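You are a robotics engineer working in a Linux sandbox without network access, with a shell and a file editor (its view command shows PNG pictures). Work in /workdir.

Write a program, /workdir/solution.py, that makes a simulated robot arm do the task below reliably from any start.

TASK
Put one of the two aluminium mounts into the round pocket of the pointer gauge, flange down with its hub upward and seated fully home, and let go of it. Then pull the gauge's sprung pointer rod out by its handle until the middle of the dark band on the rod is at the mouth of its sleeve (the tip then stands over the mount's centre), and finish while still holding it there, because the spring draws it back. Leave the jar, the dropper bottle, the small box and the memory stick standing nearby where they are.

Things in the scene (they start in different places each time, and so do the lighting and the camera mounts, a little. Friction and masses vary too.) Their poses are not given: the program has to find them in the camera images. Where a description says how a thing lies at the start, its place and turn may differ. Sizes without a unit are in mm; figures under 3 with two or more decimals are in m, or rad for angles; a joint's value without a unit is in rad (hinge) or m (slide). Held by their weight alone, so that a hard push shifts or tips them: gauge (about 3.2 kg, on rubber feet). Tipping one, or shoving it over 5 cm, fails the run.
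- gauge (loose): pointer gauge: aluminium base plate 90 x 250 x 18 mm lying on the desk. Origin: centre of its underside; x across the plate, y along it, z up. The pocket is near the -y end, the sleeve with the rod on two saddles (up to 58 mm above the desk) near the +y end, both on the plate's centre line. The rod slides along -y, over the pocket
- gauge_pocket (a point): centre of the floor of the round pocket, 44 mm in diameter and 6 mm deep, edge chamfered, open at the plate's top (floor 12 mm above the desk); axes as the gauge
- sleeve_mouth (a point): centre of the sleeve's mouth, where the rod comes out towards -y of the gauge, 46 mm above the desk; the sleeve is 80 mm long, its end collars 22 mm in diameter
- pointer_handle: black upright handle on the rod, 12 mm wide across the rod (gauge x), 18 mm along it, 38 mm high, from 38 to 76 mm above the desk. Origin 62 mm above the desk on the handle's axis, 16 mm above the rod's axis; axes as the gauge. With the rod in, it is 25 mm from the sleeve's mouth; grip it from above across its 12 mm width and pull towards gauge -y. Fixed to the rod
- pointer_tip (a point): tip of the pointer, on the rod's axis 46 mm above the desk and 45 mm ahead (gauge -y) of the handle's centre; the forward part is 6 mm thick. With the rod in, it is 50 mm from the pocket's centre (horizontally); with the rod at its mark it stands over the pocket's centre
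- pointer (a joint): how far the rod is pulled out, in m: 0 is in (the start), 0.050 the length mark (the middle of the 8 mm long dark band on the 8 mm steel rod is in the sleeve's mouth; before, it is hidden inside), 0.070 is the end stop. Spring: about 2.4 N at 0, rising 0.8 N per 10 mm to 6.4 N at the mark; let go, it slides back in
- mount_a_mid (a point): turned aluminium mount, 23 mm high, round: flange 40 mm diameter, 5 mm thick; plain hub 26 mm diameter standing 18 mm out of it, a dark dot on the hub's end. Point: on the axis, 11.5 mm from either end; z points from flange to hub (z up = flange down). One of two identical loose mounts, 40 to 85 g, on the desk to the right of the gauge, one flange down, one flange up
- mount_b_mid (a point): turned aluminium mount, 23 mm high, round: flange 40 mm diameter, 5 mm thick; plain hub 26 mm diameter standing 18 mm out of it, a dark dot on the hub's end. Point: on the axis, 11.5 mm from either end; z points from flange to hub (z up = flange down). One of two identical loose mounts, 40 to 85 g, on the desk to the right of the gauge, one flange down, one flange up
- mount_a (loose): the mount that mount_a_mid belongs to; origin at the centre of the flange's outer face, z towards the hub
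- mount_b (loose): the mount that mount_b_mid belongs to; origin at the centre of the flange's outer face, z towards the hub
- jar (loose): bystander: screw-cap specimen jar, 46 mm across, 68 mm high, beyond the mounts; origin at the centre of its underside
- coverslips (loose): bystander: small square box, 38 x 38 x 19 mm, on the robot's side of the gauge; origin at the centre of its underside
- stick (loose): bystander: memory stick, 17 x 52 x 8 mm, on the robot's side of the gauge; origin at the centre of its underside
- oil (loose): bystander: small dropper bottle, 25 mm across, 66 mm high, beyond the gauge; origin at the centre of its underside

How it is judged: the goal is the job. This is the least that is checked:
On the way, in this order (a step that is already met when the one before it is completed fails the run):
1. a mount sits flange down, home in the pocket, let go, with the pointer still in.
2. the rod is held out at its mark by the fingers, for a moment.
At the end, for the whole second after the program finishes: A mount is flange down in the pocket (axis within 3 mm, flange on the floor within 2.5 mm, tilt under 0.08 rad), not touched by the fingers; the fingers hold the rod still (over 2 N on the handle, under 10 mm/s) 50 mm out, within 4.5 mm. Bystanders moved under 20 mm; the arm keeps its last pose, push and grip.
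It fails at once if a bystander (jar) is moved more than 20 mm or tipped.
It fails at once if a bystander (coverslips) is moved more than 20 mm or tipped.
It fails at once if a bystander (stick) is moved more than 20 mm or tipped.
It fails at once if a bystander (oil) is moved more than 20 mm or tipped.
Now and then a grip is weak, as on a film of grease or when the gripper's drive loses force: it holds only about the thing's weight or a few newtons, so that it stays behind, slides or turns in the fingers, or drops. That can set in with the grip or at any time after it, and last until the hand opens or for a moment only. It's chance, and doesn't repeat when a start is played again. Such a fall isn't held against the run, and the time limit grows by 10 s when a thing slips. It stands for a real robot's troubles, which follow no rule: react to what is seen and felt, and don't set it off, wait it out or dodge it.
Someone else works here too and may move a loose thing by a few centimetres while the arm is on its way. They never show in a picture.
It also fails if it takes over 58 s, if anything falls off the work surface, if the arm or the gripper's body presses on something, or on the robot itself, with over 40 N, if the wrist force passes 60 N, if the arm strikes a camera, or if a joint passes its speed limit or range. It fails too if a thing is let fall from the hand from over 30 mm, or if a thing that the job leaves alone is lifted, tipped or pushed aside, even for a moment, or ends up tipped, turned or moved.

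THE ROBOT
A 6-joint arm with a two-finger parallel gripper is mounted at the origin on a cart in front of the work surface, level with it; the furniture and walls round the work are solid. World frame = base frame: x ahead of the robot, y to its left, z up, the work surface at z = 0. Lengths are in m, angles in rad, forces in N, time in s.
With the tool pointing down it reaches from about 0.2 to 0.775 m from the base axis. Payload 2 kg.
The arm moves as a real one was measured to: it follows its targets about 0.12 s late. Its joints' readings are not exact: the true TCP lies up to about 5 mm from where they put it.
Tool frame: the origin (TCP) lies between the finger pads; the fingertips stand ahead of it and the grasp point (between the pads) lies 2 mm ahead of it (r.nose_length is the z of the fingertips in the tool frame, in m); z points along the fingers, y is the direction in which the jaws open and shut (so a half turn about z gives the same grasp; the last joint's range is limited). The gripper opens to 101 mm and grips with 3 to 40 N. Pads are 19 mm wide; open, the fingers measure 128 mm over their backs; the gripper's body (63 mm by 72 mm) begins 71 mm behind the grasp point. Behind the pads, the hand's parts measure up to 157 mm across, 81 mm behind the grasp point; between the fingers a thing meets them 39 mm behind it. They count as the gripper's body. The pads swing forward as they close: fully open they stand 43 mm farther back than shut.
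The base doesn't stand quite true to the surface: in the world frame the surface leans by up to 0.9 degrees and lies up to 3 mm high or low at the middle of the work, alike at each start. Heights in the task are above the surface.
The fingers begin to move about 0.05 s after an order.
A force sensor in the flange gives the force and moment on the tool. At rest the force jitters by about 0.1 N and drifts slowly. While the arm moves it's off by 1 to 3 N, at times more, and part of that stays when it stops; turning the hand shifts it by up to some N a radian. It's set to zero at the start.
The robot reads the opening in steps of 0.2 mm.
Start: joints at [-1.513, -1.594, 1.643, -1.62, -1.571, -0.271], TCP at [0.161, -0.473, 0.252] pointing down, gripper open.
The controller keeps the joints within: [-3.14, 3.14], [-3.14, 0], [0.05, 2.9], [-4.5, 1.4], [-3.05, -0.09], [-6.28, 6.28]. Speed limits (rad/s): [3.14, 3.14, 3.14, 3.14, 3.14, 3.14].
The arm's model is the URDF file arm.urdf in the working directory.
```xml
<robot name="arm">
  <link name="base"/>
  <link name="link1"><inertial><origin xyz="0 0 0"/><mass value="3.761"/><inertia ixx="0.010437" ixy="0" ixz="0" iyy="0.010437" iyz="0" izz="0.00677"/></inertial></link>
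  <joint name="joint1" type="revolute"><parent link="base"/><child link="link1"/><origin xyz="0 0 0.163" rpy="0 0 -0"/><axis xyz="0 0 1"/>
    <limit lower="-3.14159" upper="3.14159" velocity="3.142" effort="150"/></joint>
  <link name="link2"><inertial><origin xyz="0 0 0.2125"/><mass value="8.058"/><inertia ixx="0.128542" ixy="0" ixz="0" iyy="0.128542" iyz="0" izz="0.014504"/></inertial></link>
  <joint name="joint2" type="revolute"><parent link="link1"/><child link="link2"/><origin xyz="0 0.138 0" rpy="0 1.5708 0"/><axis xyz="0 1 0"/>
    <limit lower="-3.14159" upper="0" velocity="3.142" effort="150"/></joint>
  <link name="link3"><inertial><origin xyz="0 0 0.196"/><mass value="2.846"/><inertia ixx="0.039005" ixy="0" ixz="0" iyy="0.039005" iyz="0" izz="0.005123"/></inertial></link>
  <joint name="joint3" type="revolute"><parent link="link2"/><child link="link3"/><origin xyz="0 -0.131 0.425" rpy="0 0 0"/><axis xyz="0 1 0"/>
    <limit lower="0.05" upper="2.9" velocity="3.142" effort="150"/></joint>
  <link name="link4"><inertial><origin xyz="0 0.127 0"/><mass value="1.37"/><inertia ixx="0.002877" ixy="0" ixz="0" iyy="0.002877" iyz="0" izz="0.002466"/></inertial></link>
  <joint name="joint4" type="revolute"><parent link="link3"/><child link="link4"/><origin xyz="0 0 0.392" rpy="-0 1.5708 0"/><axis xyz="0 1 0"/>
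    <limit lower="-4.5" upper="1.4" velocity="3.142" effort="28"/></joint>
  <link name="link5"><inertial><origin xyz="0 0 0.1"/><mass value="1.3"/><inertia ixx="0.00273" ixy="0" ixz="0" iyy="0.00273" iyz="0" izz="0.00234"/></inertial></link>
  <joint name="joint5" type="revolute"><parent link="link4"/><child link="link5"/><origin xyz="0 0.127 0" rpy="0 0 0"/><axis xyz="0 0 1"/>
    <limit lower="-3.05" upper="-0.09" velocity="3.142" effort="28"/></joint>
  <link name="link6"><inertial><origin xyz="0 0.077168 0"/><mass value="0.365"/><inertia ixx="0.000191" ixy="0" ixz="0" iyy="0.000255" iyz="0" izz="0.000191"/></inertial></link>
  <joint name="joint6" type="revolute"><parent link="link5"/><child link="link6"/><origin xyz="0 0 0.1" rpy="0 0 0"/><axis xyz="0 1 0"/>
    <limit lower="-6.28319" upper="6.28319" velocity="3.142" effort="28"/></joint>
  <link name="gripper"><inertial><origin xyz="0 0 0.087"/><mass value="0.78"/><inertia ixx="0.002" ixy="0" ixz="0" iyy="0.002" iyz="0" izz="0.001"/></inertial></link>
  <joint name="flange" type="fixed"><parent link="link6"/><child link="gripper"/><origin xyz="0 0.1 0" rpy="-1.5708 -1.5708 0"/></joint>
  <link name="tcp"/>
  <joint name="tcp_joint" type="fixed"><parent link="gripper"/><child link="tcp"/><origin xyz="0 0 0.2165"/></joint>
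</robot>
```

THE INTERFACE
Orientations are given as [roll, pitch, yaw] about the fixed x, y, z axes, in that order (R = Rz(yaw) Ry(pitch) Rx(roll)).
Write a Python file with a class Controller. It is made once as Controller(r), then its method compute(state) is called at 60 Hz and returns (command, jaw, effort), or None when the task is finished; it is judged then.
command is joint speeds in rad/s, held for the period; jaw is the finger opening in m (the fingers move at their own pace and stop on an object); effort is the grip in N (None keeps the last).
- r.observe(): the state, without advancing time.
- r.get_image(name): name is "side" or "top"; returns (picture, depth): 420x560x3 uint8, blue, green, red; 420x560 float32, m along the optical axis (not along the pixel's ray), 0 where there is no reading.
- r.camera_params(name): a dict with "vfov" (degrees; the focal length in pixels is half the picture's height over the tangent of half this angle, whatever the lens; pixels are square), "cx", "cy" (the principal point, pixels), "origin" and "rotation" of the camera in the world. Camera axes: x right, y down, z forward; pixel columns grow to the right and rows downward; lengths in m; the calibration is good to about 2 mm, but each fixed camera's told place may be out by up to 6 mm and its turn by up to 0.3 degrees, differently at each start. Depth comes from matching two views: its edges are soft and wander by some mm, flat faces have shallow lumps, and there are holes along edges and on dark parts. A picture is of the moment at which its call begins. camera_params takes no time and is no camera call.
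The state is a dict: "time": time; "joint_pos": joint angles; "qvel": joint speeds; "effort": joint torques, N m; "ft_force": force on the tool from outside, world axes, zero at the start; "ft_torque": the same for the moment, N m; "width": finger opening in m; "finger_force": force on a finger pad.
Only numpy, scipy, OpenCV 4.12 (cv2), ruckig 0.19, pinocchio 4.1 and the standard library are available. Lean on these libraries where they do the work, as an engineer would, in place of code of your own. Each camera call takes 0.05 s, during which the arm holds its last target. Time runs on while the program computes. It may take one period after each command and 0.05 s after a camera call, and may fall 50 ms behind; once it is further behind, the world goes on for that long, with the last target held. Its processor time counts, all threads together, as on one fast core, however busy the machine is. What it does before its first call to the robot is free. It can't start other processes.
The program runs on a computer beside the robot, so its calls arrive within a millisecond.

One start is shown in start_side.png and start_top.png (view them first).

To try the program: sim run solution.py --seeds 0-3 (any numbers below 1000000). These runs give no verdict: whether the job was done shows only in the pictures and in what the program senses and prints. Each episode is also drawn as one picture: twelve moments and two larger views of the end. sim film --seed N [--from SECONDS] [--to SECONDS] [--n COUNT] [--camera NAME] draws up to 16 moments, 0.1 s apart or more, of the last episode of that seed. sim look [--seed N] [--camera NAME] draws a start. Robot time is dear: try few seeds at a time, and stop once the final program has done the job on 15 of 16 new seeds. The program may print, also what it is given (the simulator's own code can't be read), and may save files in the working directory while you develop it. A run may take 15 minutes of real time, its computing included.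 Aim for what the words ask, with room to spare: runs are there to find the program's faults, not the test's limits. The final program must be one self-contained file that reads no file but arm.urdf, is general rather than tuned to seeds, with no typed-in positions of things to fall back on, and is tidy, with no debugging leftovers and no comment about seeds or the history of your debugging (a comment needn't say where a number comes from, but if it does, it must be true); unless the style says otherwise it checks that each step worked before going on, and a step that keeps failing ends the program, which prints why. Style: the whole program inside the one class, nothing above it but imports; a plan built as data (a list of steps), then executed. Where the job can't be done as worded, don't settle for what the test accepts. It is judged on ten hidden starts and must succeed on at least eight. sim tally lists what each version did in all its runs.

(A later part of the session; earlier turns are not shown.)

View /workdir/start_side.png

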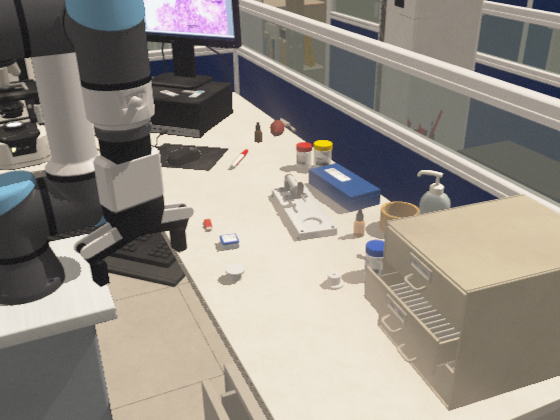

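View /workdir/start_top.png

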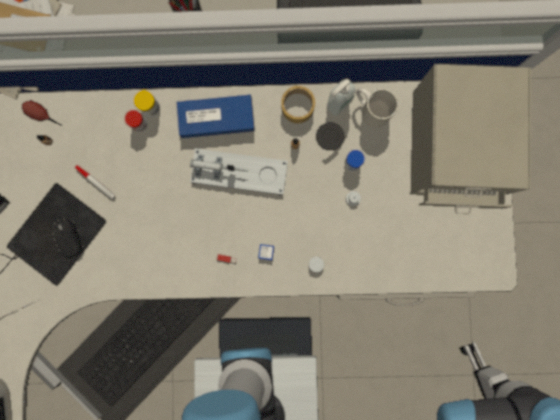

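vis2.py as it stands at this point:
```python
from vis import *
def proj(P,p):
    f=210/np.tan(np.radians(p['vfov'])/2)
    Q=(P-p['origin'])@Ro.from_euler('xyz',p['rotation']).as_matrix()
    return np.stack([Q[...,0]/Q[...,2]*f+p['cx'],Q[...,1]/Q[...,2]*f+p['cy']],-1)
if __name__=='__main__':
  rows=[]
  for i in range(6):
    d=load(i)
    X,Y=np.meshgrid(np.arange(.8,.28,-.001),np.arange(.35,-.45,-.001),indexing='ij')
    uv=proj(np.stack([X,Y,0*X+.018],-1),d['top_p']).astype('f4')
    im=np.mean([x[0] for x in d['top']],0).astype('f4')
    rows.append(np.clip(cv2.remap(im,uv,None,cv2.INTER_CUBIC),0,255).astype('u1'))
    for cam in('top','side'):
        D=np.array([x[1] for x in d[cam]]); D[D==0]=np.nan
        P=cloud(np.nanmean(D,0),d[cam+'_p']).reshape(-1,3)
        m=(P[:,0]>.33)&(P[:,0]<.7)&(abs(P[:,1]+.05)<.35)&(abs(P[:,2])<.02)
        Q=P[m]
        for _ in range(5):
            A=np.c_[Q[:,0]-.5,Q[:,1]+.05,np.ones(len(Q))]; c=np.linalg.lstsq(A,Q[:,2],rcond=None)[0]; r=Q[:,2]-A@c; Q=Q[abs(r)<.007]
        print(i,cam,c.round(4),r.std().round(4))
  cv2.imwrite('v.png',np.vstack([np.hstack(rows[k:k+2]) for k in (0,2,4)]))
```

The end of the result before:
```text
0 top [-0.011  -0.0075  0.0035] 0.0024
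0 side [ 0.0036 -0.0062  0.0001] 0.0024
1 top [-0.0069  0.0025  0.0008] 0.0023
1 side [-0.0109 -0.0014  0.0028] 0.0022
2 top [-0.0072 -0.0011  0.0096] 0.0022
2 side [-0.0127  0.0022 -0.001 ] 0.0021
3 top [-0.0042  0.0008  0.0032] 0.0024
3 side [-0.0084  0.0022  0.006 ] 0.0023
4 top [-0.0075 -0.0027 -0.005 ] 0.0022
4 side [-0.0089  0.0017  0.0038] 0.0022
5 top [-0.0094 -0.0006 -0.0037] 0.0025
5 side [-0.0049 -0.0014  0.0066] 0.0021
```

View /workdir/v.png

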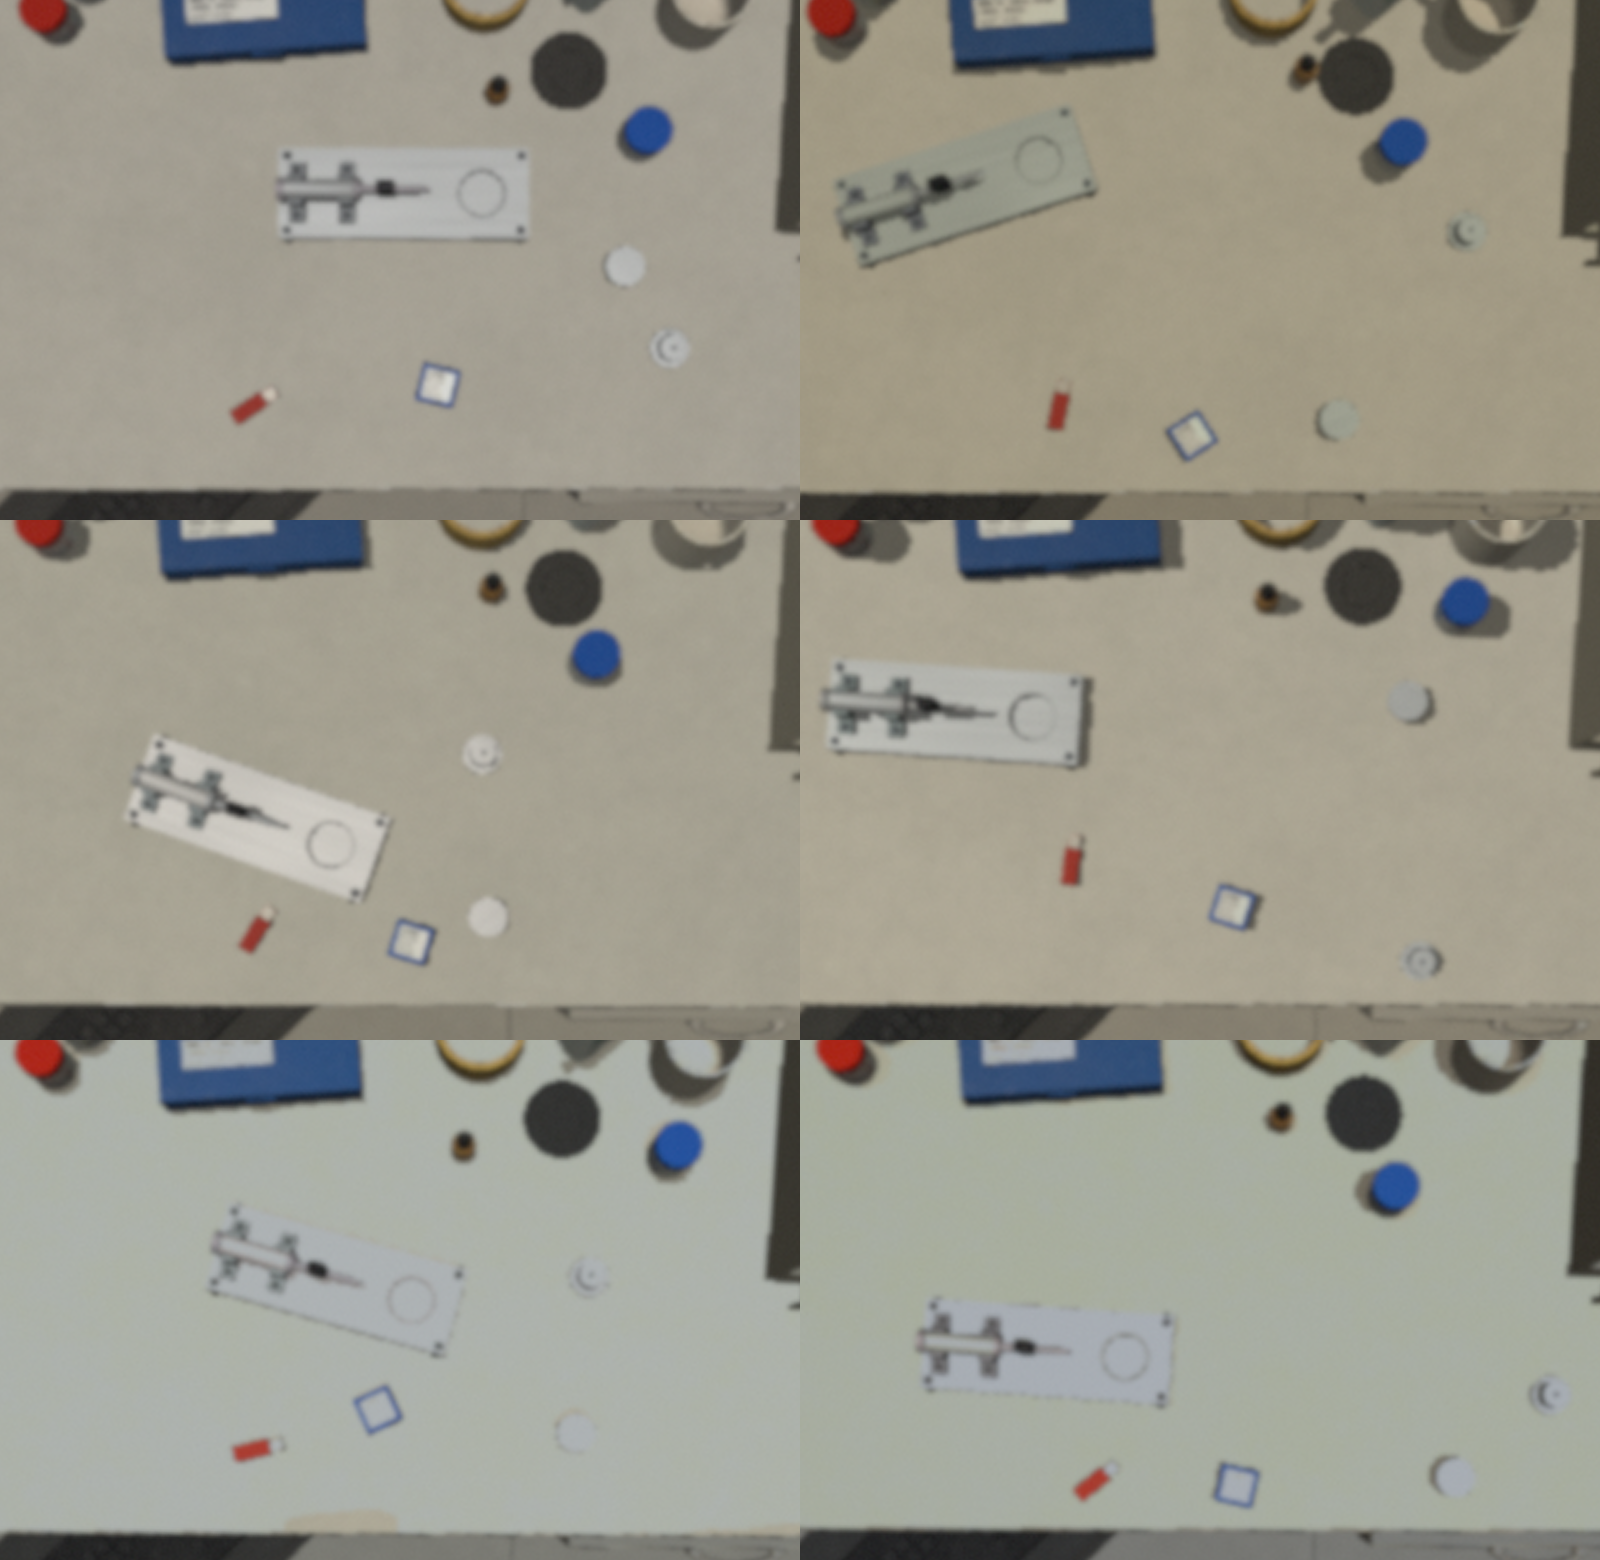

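```bash
cd /workdir; cat > exp1.py <<'E'
import numpy as np, pickle, pinocchio as pin, ruckig
from scipy.spatial.transform import Rotation as Ro
class Controller:
    DT=1/60
    def __init__(s, r):
        s.r=r; s.m=pin.buildModelFromUrdf('arm.urdf'); s.d=s.m.createData(); s.f=s.m.getFrameId('tcp')
        s.g=None; s.jaw=.1; s.log=[]; s.pics={}
    def fk(s,q):
        pin.framesForwardKinematics(s.m,s.d,q); return s.d.oMf[s.f].copy()
    def se3(s,p):
        return pin.SE3(Ro.from_euler('ZY',[p[3],-p[4]]).as_matrix()@s.R0,np.array(p[:3]))
    def cmd(s,p):
        T=s.se3(p); q=s.q.copy()
        for _ in range(3):
            e=pin.log6(s.fk(q).actInv(T)).vector
            q+=np.linalg.solve(pin.computeFrameJacobian(s.m,s.d,q,s.f),e)
        v=(q-s.q)/s.DT; s.q=q; s.p=np.array(p,float); return v
    def move(s,p,v=.4):
        i=ruckig.InputParameter(5); i.current_position=list(s.p); i.target_position=list(p)
        i.max_velocity=[v]*3+[1.5]*2; i.max_acceleration=[1.2]*3+[4]*2; i.max_jerk=[8]*3+[30]*2; i.synchronization=ruckig.Synchronization.Phase
        t=ruckig.Trajectory(5); ruckig.Ruckig(5).calculate(i,t)
        for k in range(1,int(t.duration/s.DT)+2): yield s.cmd(t.at_time(min(k*s.DT,t.duration))[0])
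    def wait(s,t):
        for _ in range(int(t*60)): yield np.zeros(6)
    def pic(s,n):
        yield from s.wait(.4)
        s.pics[n]=dict(top=[s.r.get_image('top') for _ in range(2)],side=[s.r.get_image('side')],p=s.p.copy(),tcp=s.fk(s.s['joint_pos']).translation,w=s.s['width'],top_p=s.r.camera_params('top'),side_p=s.r.camera_params('side'))
    def touch(s,v=.012):
        yield from s.wait(.4); f0=s.s['ft_force'].copy(); hist=[]
        while s.s['ft_force'][2]-f0[2]<4 and s.p[2]>-.06:
            yield s.cmd(s.p+[0,0,-v/60,0,0])
        z=s.fk(s.s['joint_pos']).translation[2]; zc=s.p[2]
        yield from s.wait(.35)
        print('touch',s.s['time'],'w',s.s['width'],s.p.round(4),'z',round(z,4),s.fk(s.s['joint_pos']).translation.round(4),(s.s['ft_force']-f0).round(1))
        return z
    def run(s):
        s.q=s.s['joint_pos'].copy(); T=s.fk(s.q); print(T)
        s.R0=np.diag([1.,-1,-1]) if T.rotation[0,0]>0 else np.diag([-1.,1,-1])
        M=T.rotation@s.R0.T; s.p=np.r_[T.translation,np.arctan2(M[1,0],M[0,0]),0]; print(s.p)
        s.jaw=0
        yield from s.move([.47,-.18,.1,0,0])
        yield from s.move([.47,-.18,.03,0,0])
        yield from s.pic('v')
        for w in (0,.026,.045,.06):
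            s.jaw=w; yield from s.wait(.5)
            z=yield from s.touch()
            yield from s.move([.47,-.18,z+.004,0,0])
        yield from s.move([.47,-.18,.035,0,0]); s.jaw=0
        for a in (25,35):
            yield from s.move([.47,-.18,.035,0,np.radians(a)]); yield from s.pic(f'c{a}')
        z=yield from s.touch()
        a=np.radians(35)
        yield from s.move([.47,-.18,.08,0,a]); s.jaw=.06
        yield from s.move([.445,-.32,.08,0,a]); yield from s.move([.445,-.32,.05,0,a]); yield from s.pic('hover')
        yield from s.move([.445,-.32,z+.01,0,a]); yield from s.pic('around')
        s.jaw=0; yield from s.wait(1); yield from s.pic('grip'); print(s.s)
        yield from s.move([.445,-.32,z+.045,0,a]); yield from s.pic('lift'); print(s.s)
        yield from s.move([.6,-.22,z+.045,0,a]); yield from s.pic('beside')
        yield from s.move([.6,-.131,z+.04,0,a]); yield from s.pic('over')
        yield from s.touch(); yield from s.pic('down')
        s.jaw=.045; yield from s.wait(.6); yield from s.pic('open')
        yield from s.move([.56,-.131,.14,0,a]); s.jaw=.04
        for n,l in (('a',.45),('b',-.45),('c',0)):
            yield from s.move([.604,-.036,.13,np.pi/2,l]);  yield from s.move([.604,-.036,.105,np.pi/2,l]); yield from s.pic('h'+n)
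        pickle.dump((s.pics,s.log),open('data/exp1.pkl','wb'))
    def compute(s,st):
        s.s=st
        if s.g is None: s.g=s.run()
        v=next(s.g,None)
        if v is None: return None
        s.log.append(np.r_[st['time'],s.p[:3],s.fk(st['joint_pos']).translation,st['ft_force'],st['width'],st['finger_force'],s.jaw])
        return v,s.jaw,30
E
sim run exp1.py --seeds 0; ls pics
```

```text
seed 0: stopped at 38.48 s: the program stopped with an error, or used up its computing time (38.48 s)
  peaks (forces smoothed over 0.04 s; joint_speed as a share of its limit): {'wrist_N': 44.07, 'joint_speed': 0.51}
  printed:
    Traceback (most recent call last):
      File "/workdir/exp1.py", line 69, in compute
        v=next(s.g,None)
      File "/workdir/exp1.py", line 65, in run
        pickle.dump((s.pics,s.log),open('data/exp1.pkl','wb'))
        ~~~~~~~~~~~^^^^^^^^^^^^^^^^^^^^^^^^^^^^^^^^^^^^^^^^^^^
    OSError: [Errno 27] File too large
      R =
        0.322908    -0.946431 -7.35462e-06
       -0.946431    -0.322908  2.26998e-06
    -4.52324e-06  6.22764e-06           -1
      p =  0.161454 -0.473207  0.251989
    
    [ 0.16145371 -0.47320735  0.25198873 -1.24199633  0.        ]
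    touch 4.5333 w 0.0 [ 0.47   -0.18    0.0214 -0.      0.    ] z 0.0227 [ 0.4701 -0.1802  0.0226] [-12.8   7.3  31.5]
    touch 6.7 w 0.02604 [ 0.47   -0.18    0.0191  0.      0.    ] z 0.0205 [ 0.4701 -0.1802  0.0202] [-11.1   6.7  28.4]
    touch 9.0167 w 0.045011999999999996 [ 0.47   -0.18    0.0151 -0.      0.    ] z 0.0165 [ 0.4701 -0.1802  0.0162] [-12.2   9.4  30.2]
    touch 11.4 w 0.060078 [ 0.47   -0.18    0.0103  0.      0.    ] z 0.0117 [ 0.4701 -0.1802  0.0114] [-13.2  10.   31. ]
    touch 16.3833 w 0.0 [ 0.47   -0.18    0.0228  0.      0.6109] z 0.0243 [ 0.4703 -0.1803  0.0238] [-27.    8.9  34. ]
    {'time': 21.25, 'joint_pos': array([-1.211172, -1.427856,  2.35704 , -2.74158 , -1.004052, -1.140504]), 'qvel': array([-0.00205929,  0.00110734, -0.00018072,  0.0009185 , -0.00156373,
           -0.00154158]), 'effort': array([ 1.27062377e-01, -2.11163398e+01, -1.46419740e+01, -2.67943054e+00,
            9.31403915e-01, -4.68389919e-03]), 'ft_force': array([-5.79108636, -3.17828511, -3.39974451]), 'ft_torque': array([-0.10900179,  1.22818655, -0.00963713]), 'finger_force': 0.0, 'width': -0.0}
    {'time': 22.3333, 'joint_pos': array([-1.211172, -1.515204,  2.320788, -2.617992, -1.004052, -1.140504]), 'qvel': array([ 0.00027521,  0.00202053, -0.00112453,  0.00041268, -0.00201056,
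           -0.00070422]), 'effort': array([ 1.14027914e-01, -1.91505993e+01, -1.65420356e+01, -2.68041663e+00,
            9.27484399e-01,  3.54165852e-04]), 'ft_force': array([-5.97061052, -2.94300871, -3.56421192]), 'ft_torque': array([-0.11952483,  1.24558935, -0.01479815]), 'finger_force': 0.0, 'width': -0.0}
    touch 29.4167 w 0.0 [ 0.6    -0.131   0.0227  0.      0.6109] z 0.0242 [ 0.6004 -0.1312  0.0238] [-18.4   3.8  22.5]
seed 0 drawn, picture: /workdir/pics/film_7_0.png
1 run
film_7_0.png
```

View /workdir/pics/film_7_0.png

```bash
cd /workdir; ls -la data; sim film --seed 0 --from 14 --to 22 --n 9 --camera top
```

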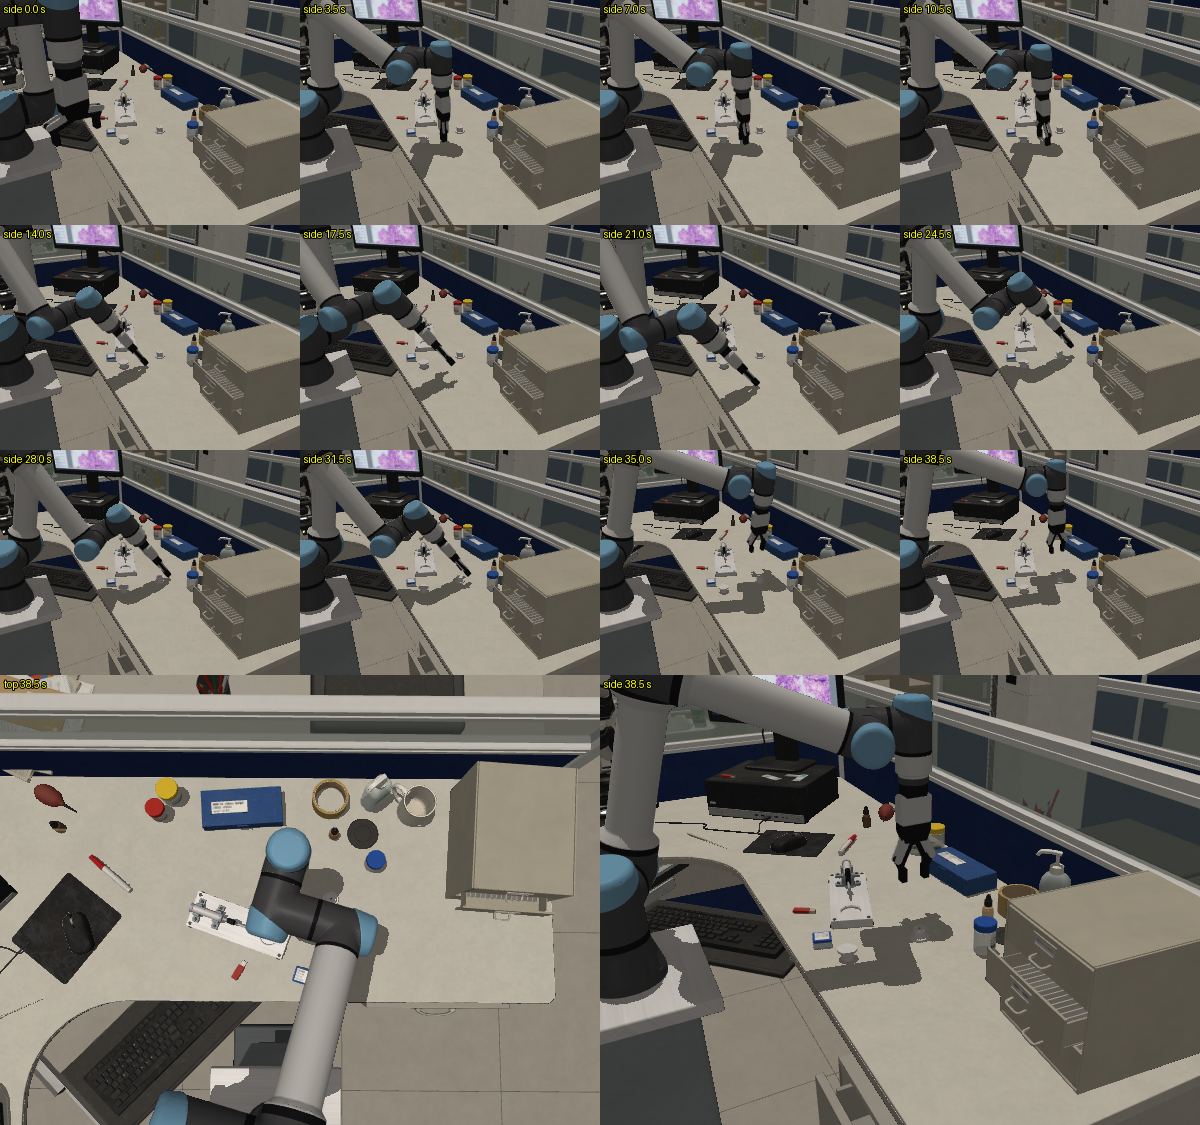

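```text
total 181320
drwxr-xr-x 2 agent agent     4096 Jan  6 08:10 .
drwxr-xr-x 4 agent agent     4096 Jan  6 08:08 ..
-rw-r--r-- 1 agent agent 19758985 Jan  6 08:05 cap0.pkl
-rw-r--r-- 1 agent agent 19758985 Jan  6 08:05 cap1.pkl
-rw-r--r-- 1 agent agent 19758985 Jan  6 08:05 cap2.pkl
-rw-r--r-- 1 agent agent 19758985 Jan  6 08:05 cap3.pkl
-rw-r--r-- 1 agent agent 19758985 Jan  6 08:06 cap4.pkl
-rw-r--r-- 1 agent agent 19758985 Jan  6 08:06 cap5.pkl
-rw-r--r-- 1 agent agent 67108864 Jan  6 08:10 exp1.pkl
picture: /workdir/pics/part_0_0.png
```

```bash
cd /workdir; cat > rec.py <<'E'
import pickle, numpy as np, cv2
from vis2 import *
u=pickle._Unpickler(open('data/exp1.pkl','rb'))
try: u.load()
except Exception as e: print(repr(e))
pics={}
for st in u.metastack+[u.stack]:
    for a,b in zip(st,st[1:]):
        if isinstance(a,str) and isinstance(b,dict) and 'top' in b: pics[a]=b
print(list(pics)); pickle.dump(pics,open('data/exp1r.pkl','wb'))
t=[]
for n,d in pics.items():
    c=[]
    for cam in('top','side'):
        u_,v=proj(d['tcp'],d[cam+'_p']).astype(int)
        im=d[cam][0][0][v-30:v+30,u_-30:u_+30]
        im=cv2.resize(im,None,fx=5,fy=5,interpolation=cv2.INTER_CUBIC); cv2.putText(im,n,(3,15),0,.6,(0,0,255)); cv2.circle(im,(152,152),2,(0,255,0));c.append(im)
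    t.append(np.vstack(c))
t=(t+[t[0]*0]*10)[:10]
cv2.imwrite('v.png',np.vstack([np.hstack(t[:5]),np.hstack(t[5:])]))
E
python3 rec.py
```

View /workdir/v.png

View /workdir/pics/part_0_0.png

```text
EOFError()
['v', 'c25', 'c35', 'hover', 'around', 'grip', 'lift', 'beside', 'over', 'down', 'open', 'ha', 'hb']
```

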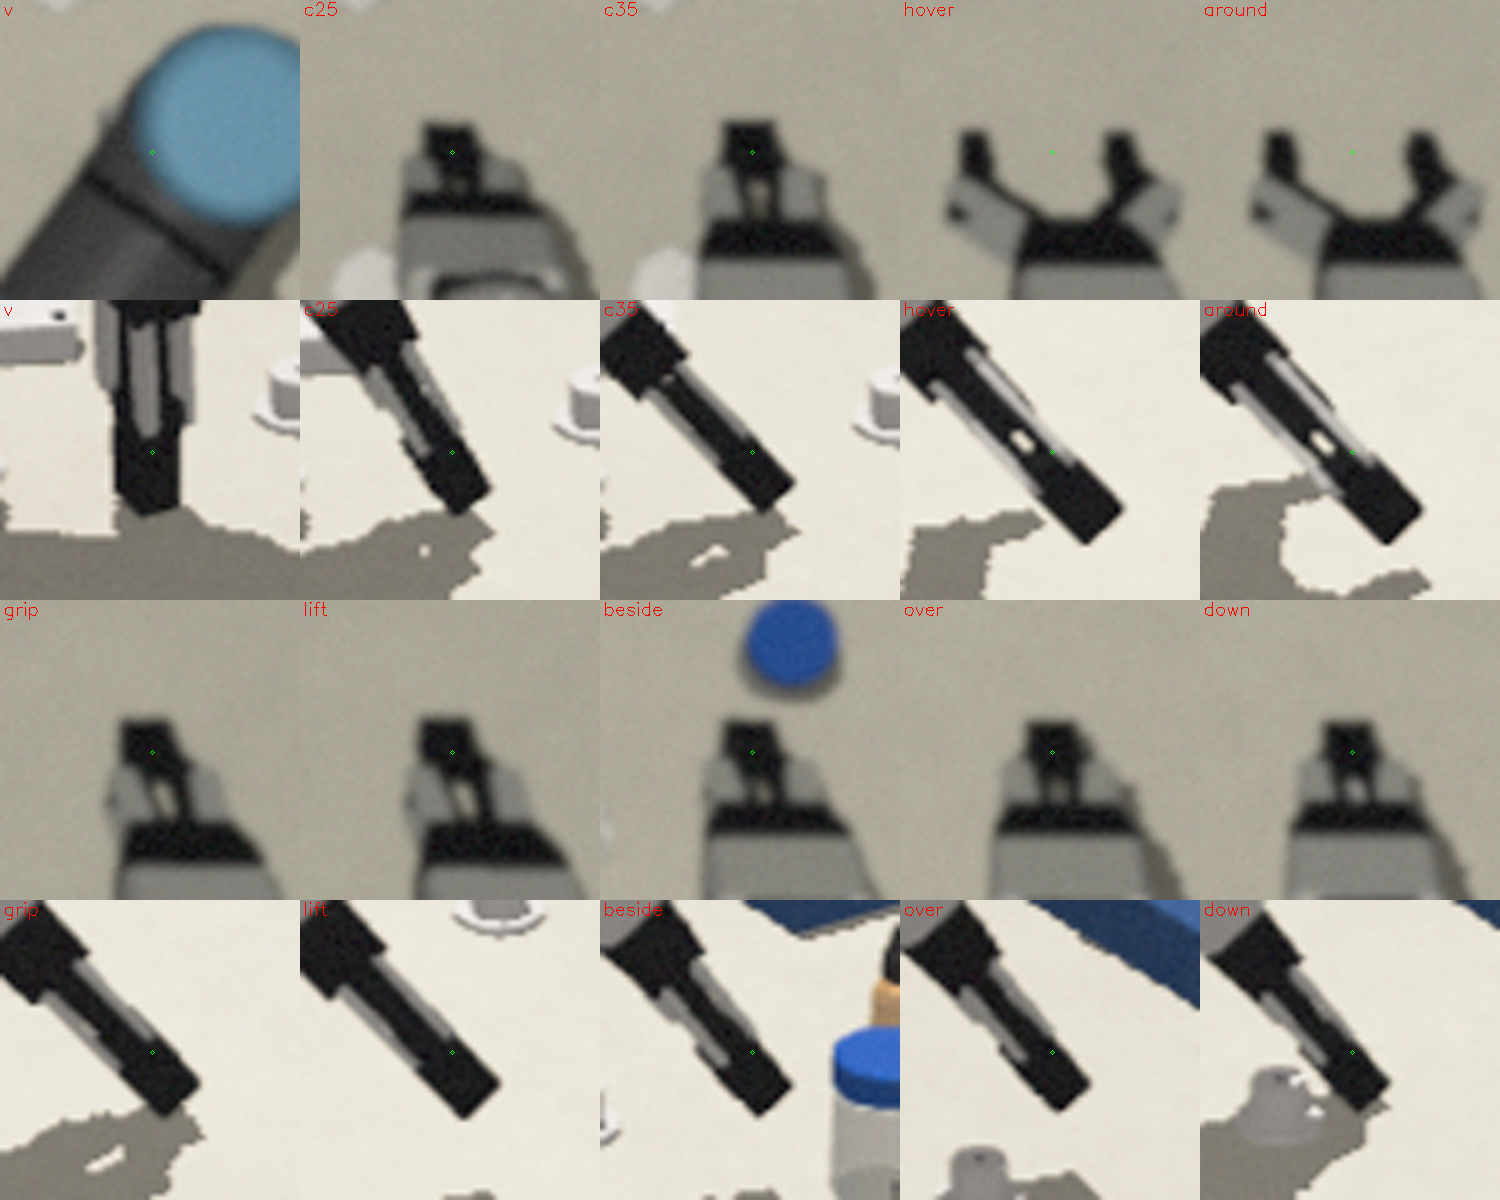

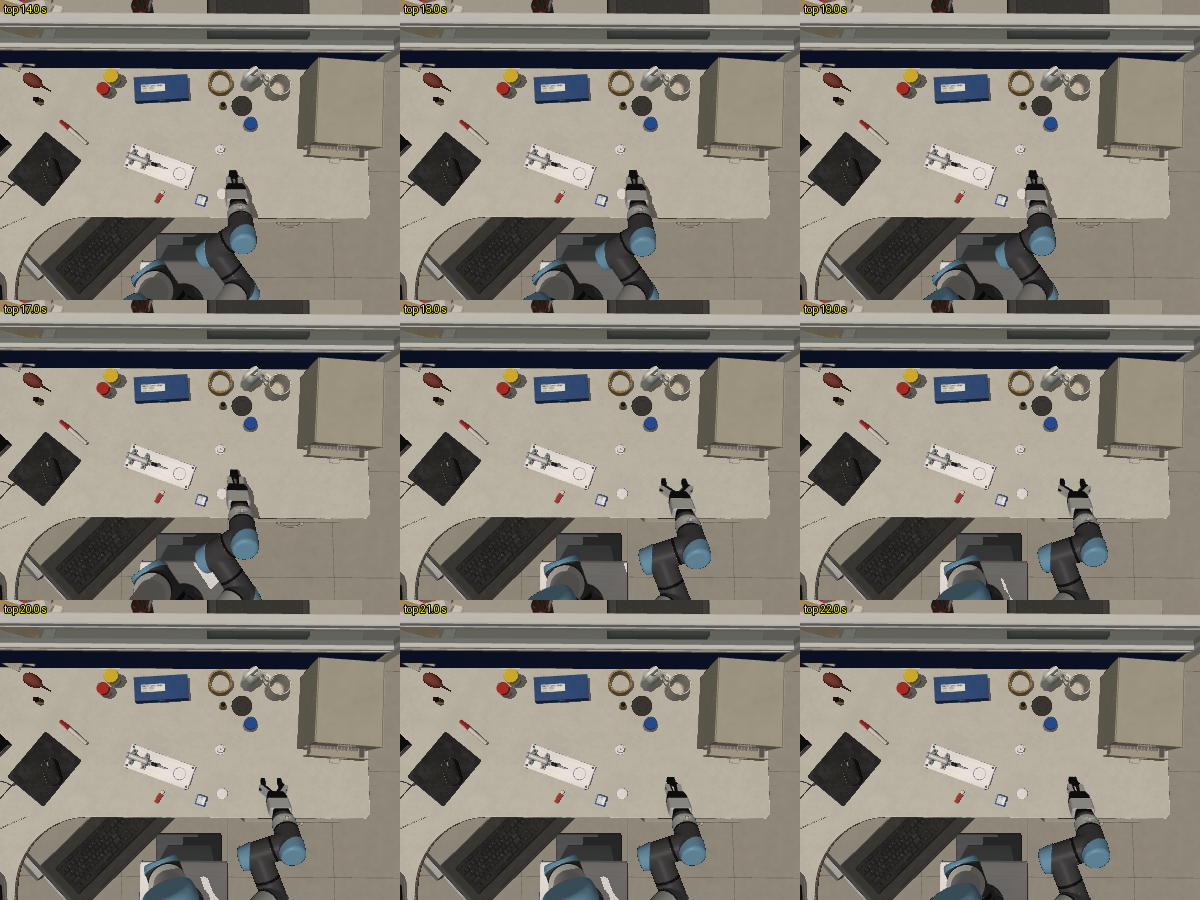

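```bash
cd /workdir; cat > vis3.py <<'E'
from vis2 import *
M=[[(670,348),(625,266)],[(1467-800,231),(1337-800,420)],[(482,753-520),(487,917-520)],[(1421-800,961-520),(1410-800,702-520)],[(589,1276-1040),(575,1433-1040)],[(1550-800,1394-1040),(1453-800,1477-1040)]]
G=[(404,194),(166,186),(257,297),(155,192),(336,240),(248,311)]
rows=[]
for i in range(6):
    d=load(i); im=np.mean([x[0] for x in d['top'][:3]],0).astype('f4'); t=[]
    for (c,r),w in zip(M[i]+[G[i]],(35,35,150)):
        h=35 if w==35 else 70; st=h/140
        X,Y=np.meshgrid(.8-r/1e3-np.arange(-h,h,st)/1e3,.35-c/1e3-np.arange(-w,w,st)/1e3,indexing='ij')
        uv=proj(np.stack([X,Y,0*X+.018],-1),d['top_p']).astype('f4')
        a=cv2.remap(im,uv,None,cv2.INTER_CUBIC)
        if w==35: print(i,a.min().round(),np.median(a),a[130:150,130:150].min((0,1)).round()); a=(a-np.median(a))*2.5+150
        t.append(np.clip(a,0,255).astype('u1'))
    rows.append(np.hstack(t))
cv2.imwrite('v.png',np.vstack(rows))
p=pickle.load(open('data/exp1r.pkl','rb'))
cv2.imwrite('v2.png',np.vstack([np.hstack([p[n][c][0][0] for n in('ha','hb')]) for c in('top','side')]))
E
python3 vis3.py
```

View /workdir/v.png

View /workdir/v2.png

```text
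0 142.0 161.22527 [161. 162. 161.]
0 125.0 161.0285 [181. 183. 182.]
1 85.0 153.04486 [130. 144. 142.]
1 89.0 153.7888 [141. 155. 153.]
2 140.0 162.97043 [160. 166. 168.]
2 132.0 162.4598 [183. 190. 193.]
3 95.0 160.5174 [140. 144. 143.]
3 83.0 159.29326 [155. 160. 159.]
4 139.0 172.65927 [159. 158. 152.]
4 148.0 173.36426 [180. 177. 172.]
5 104.0 167.10872 [167. 161. 156.]
5 104.0 167.91003 [180. 173. 167.]
```

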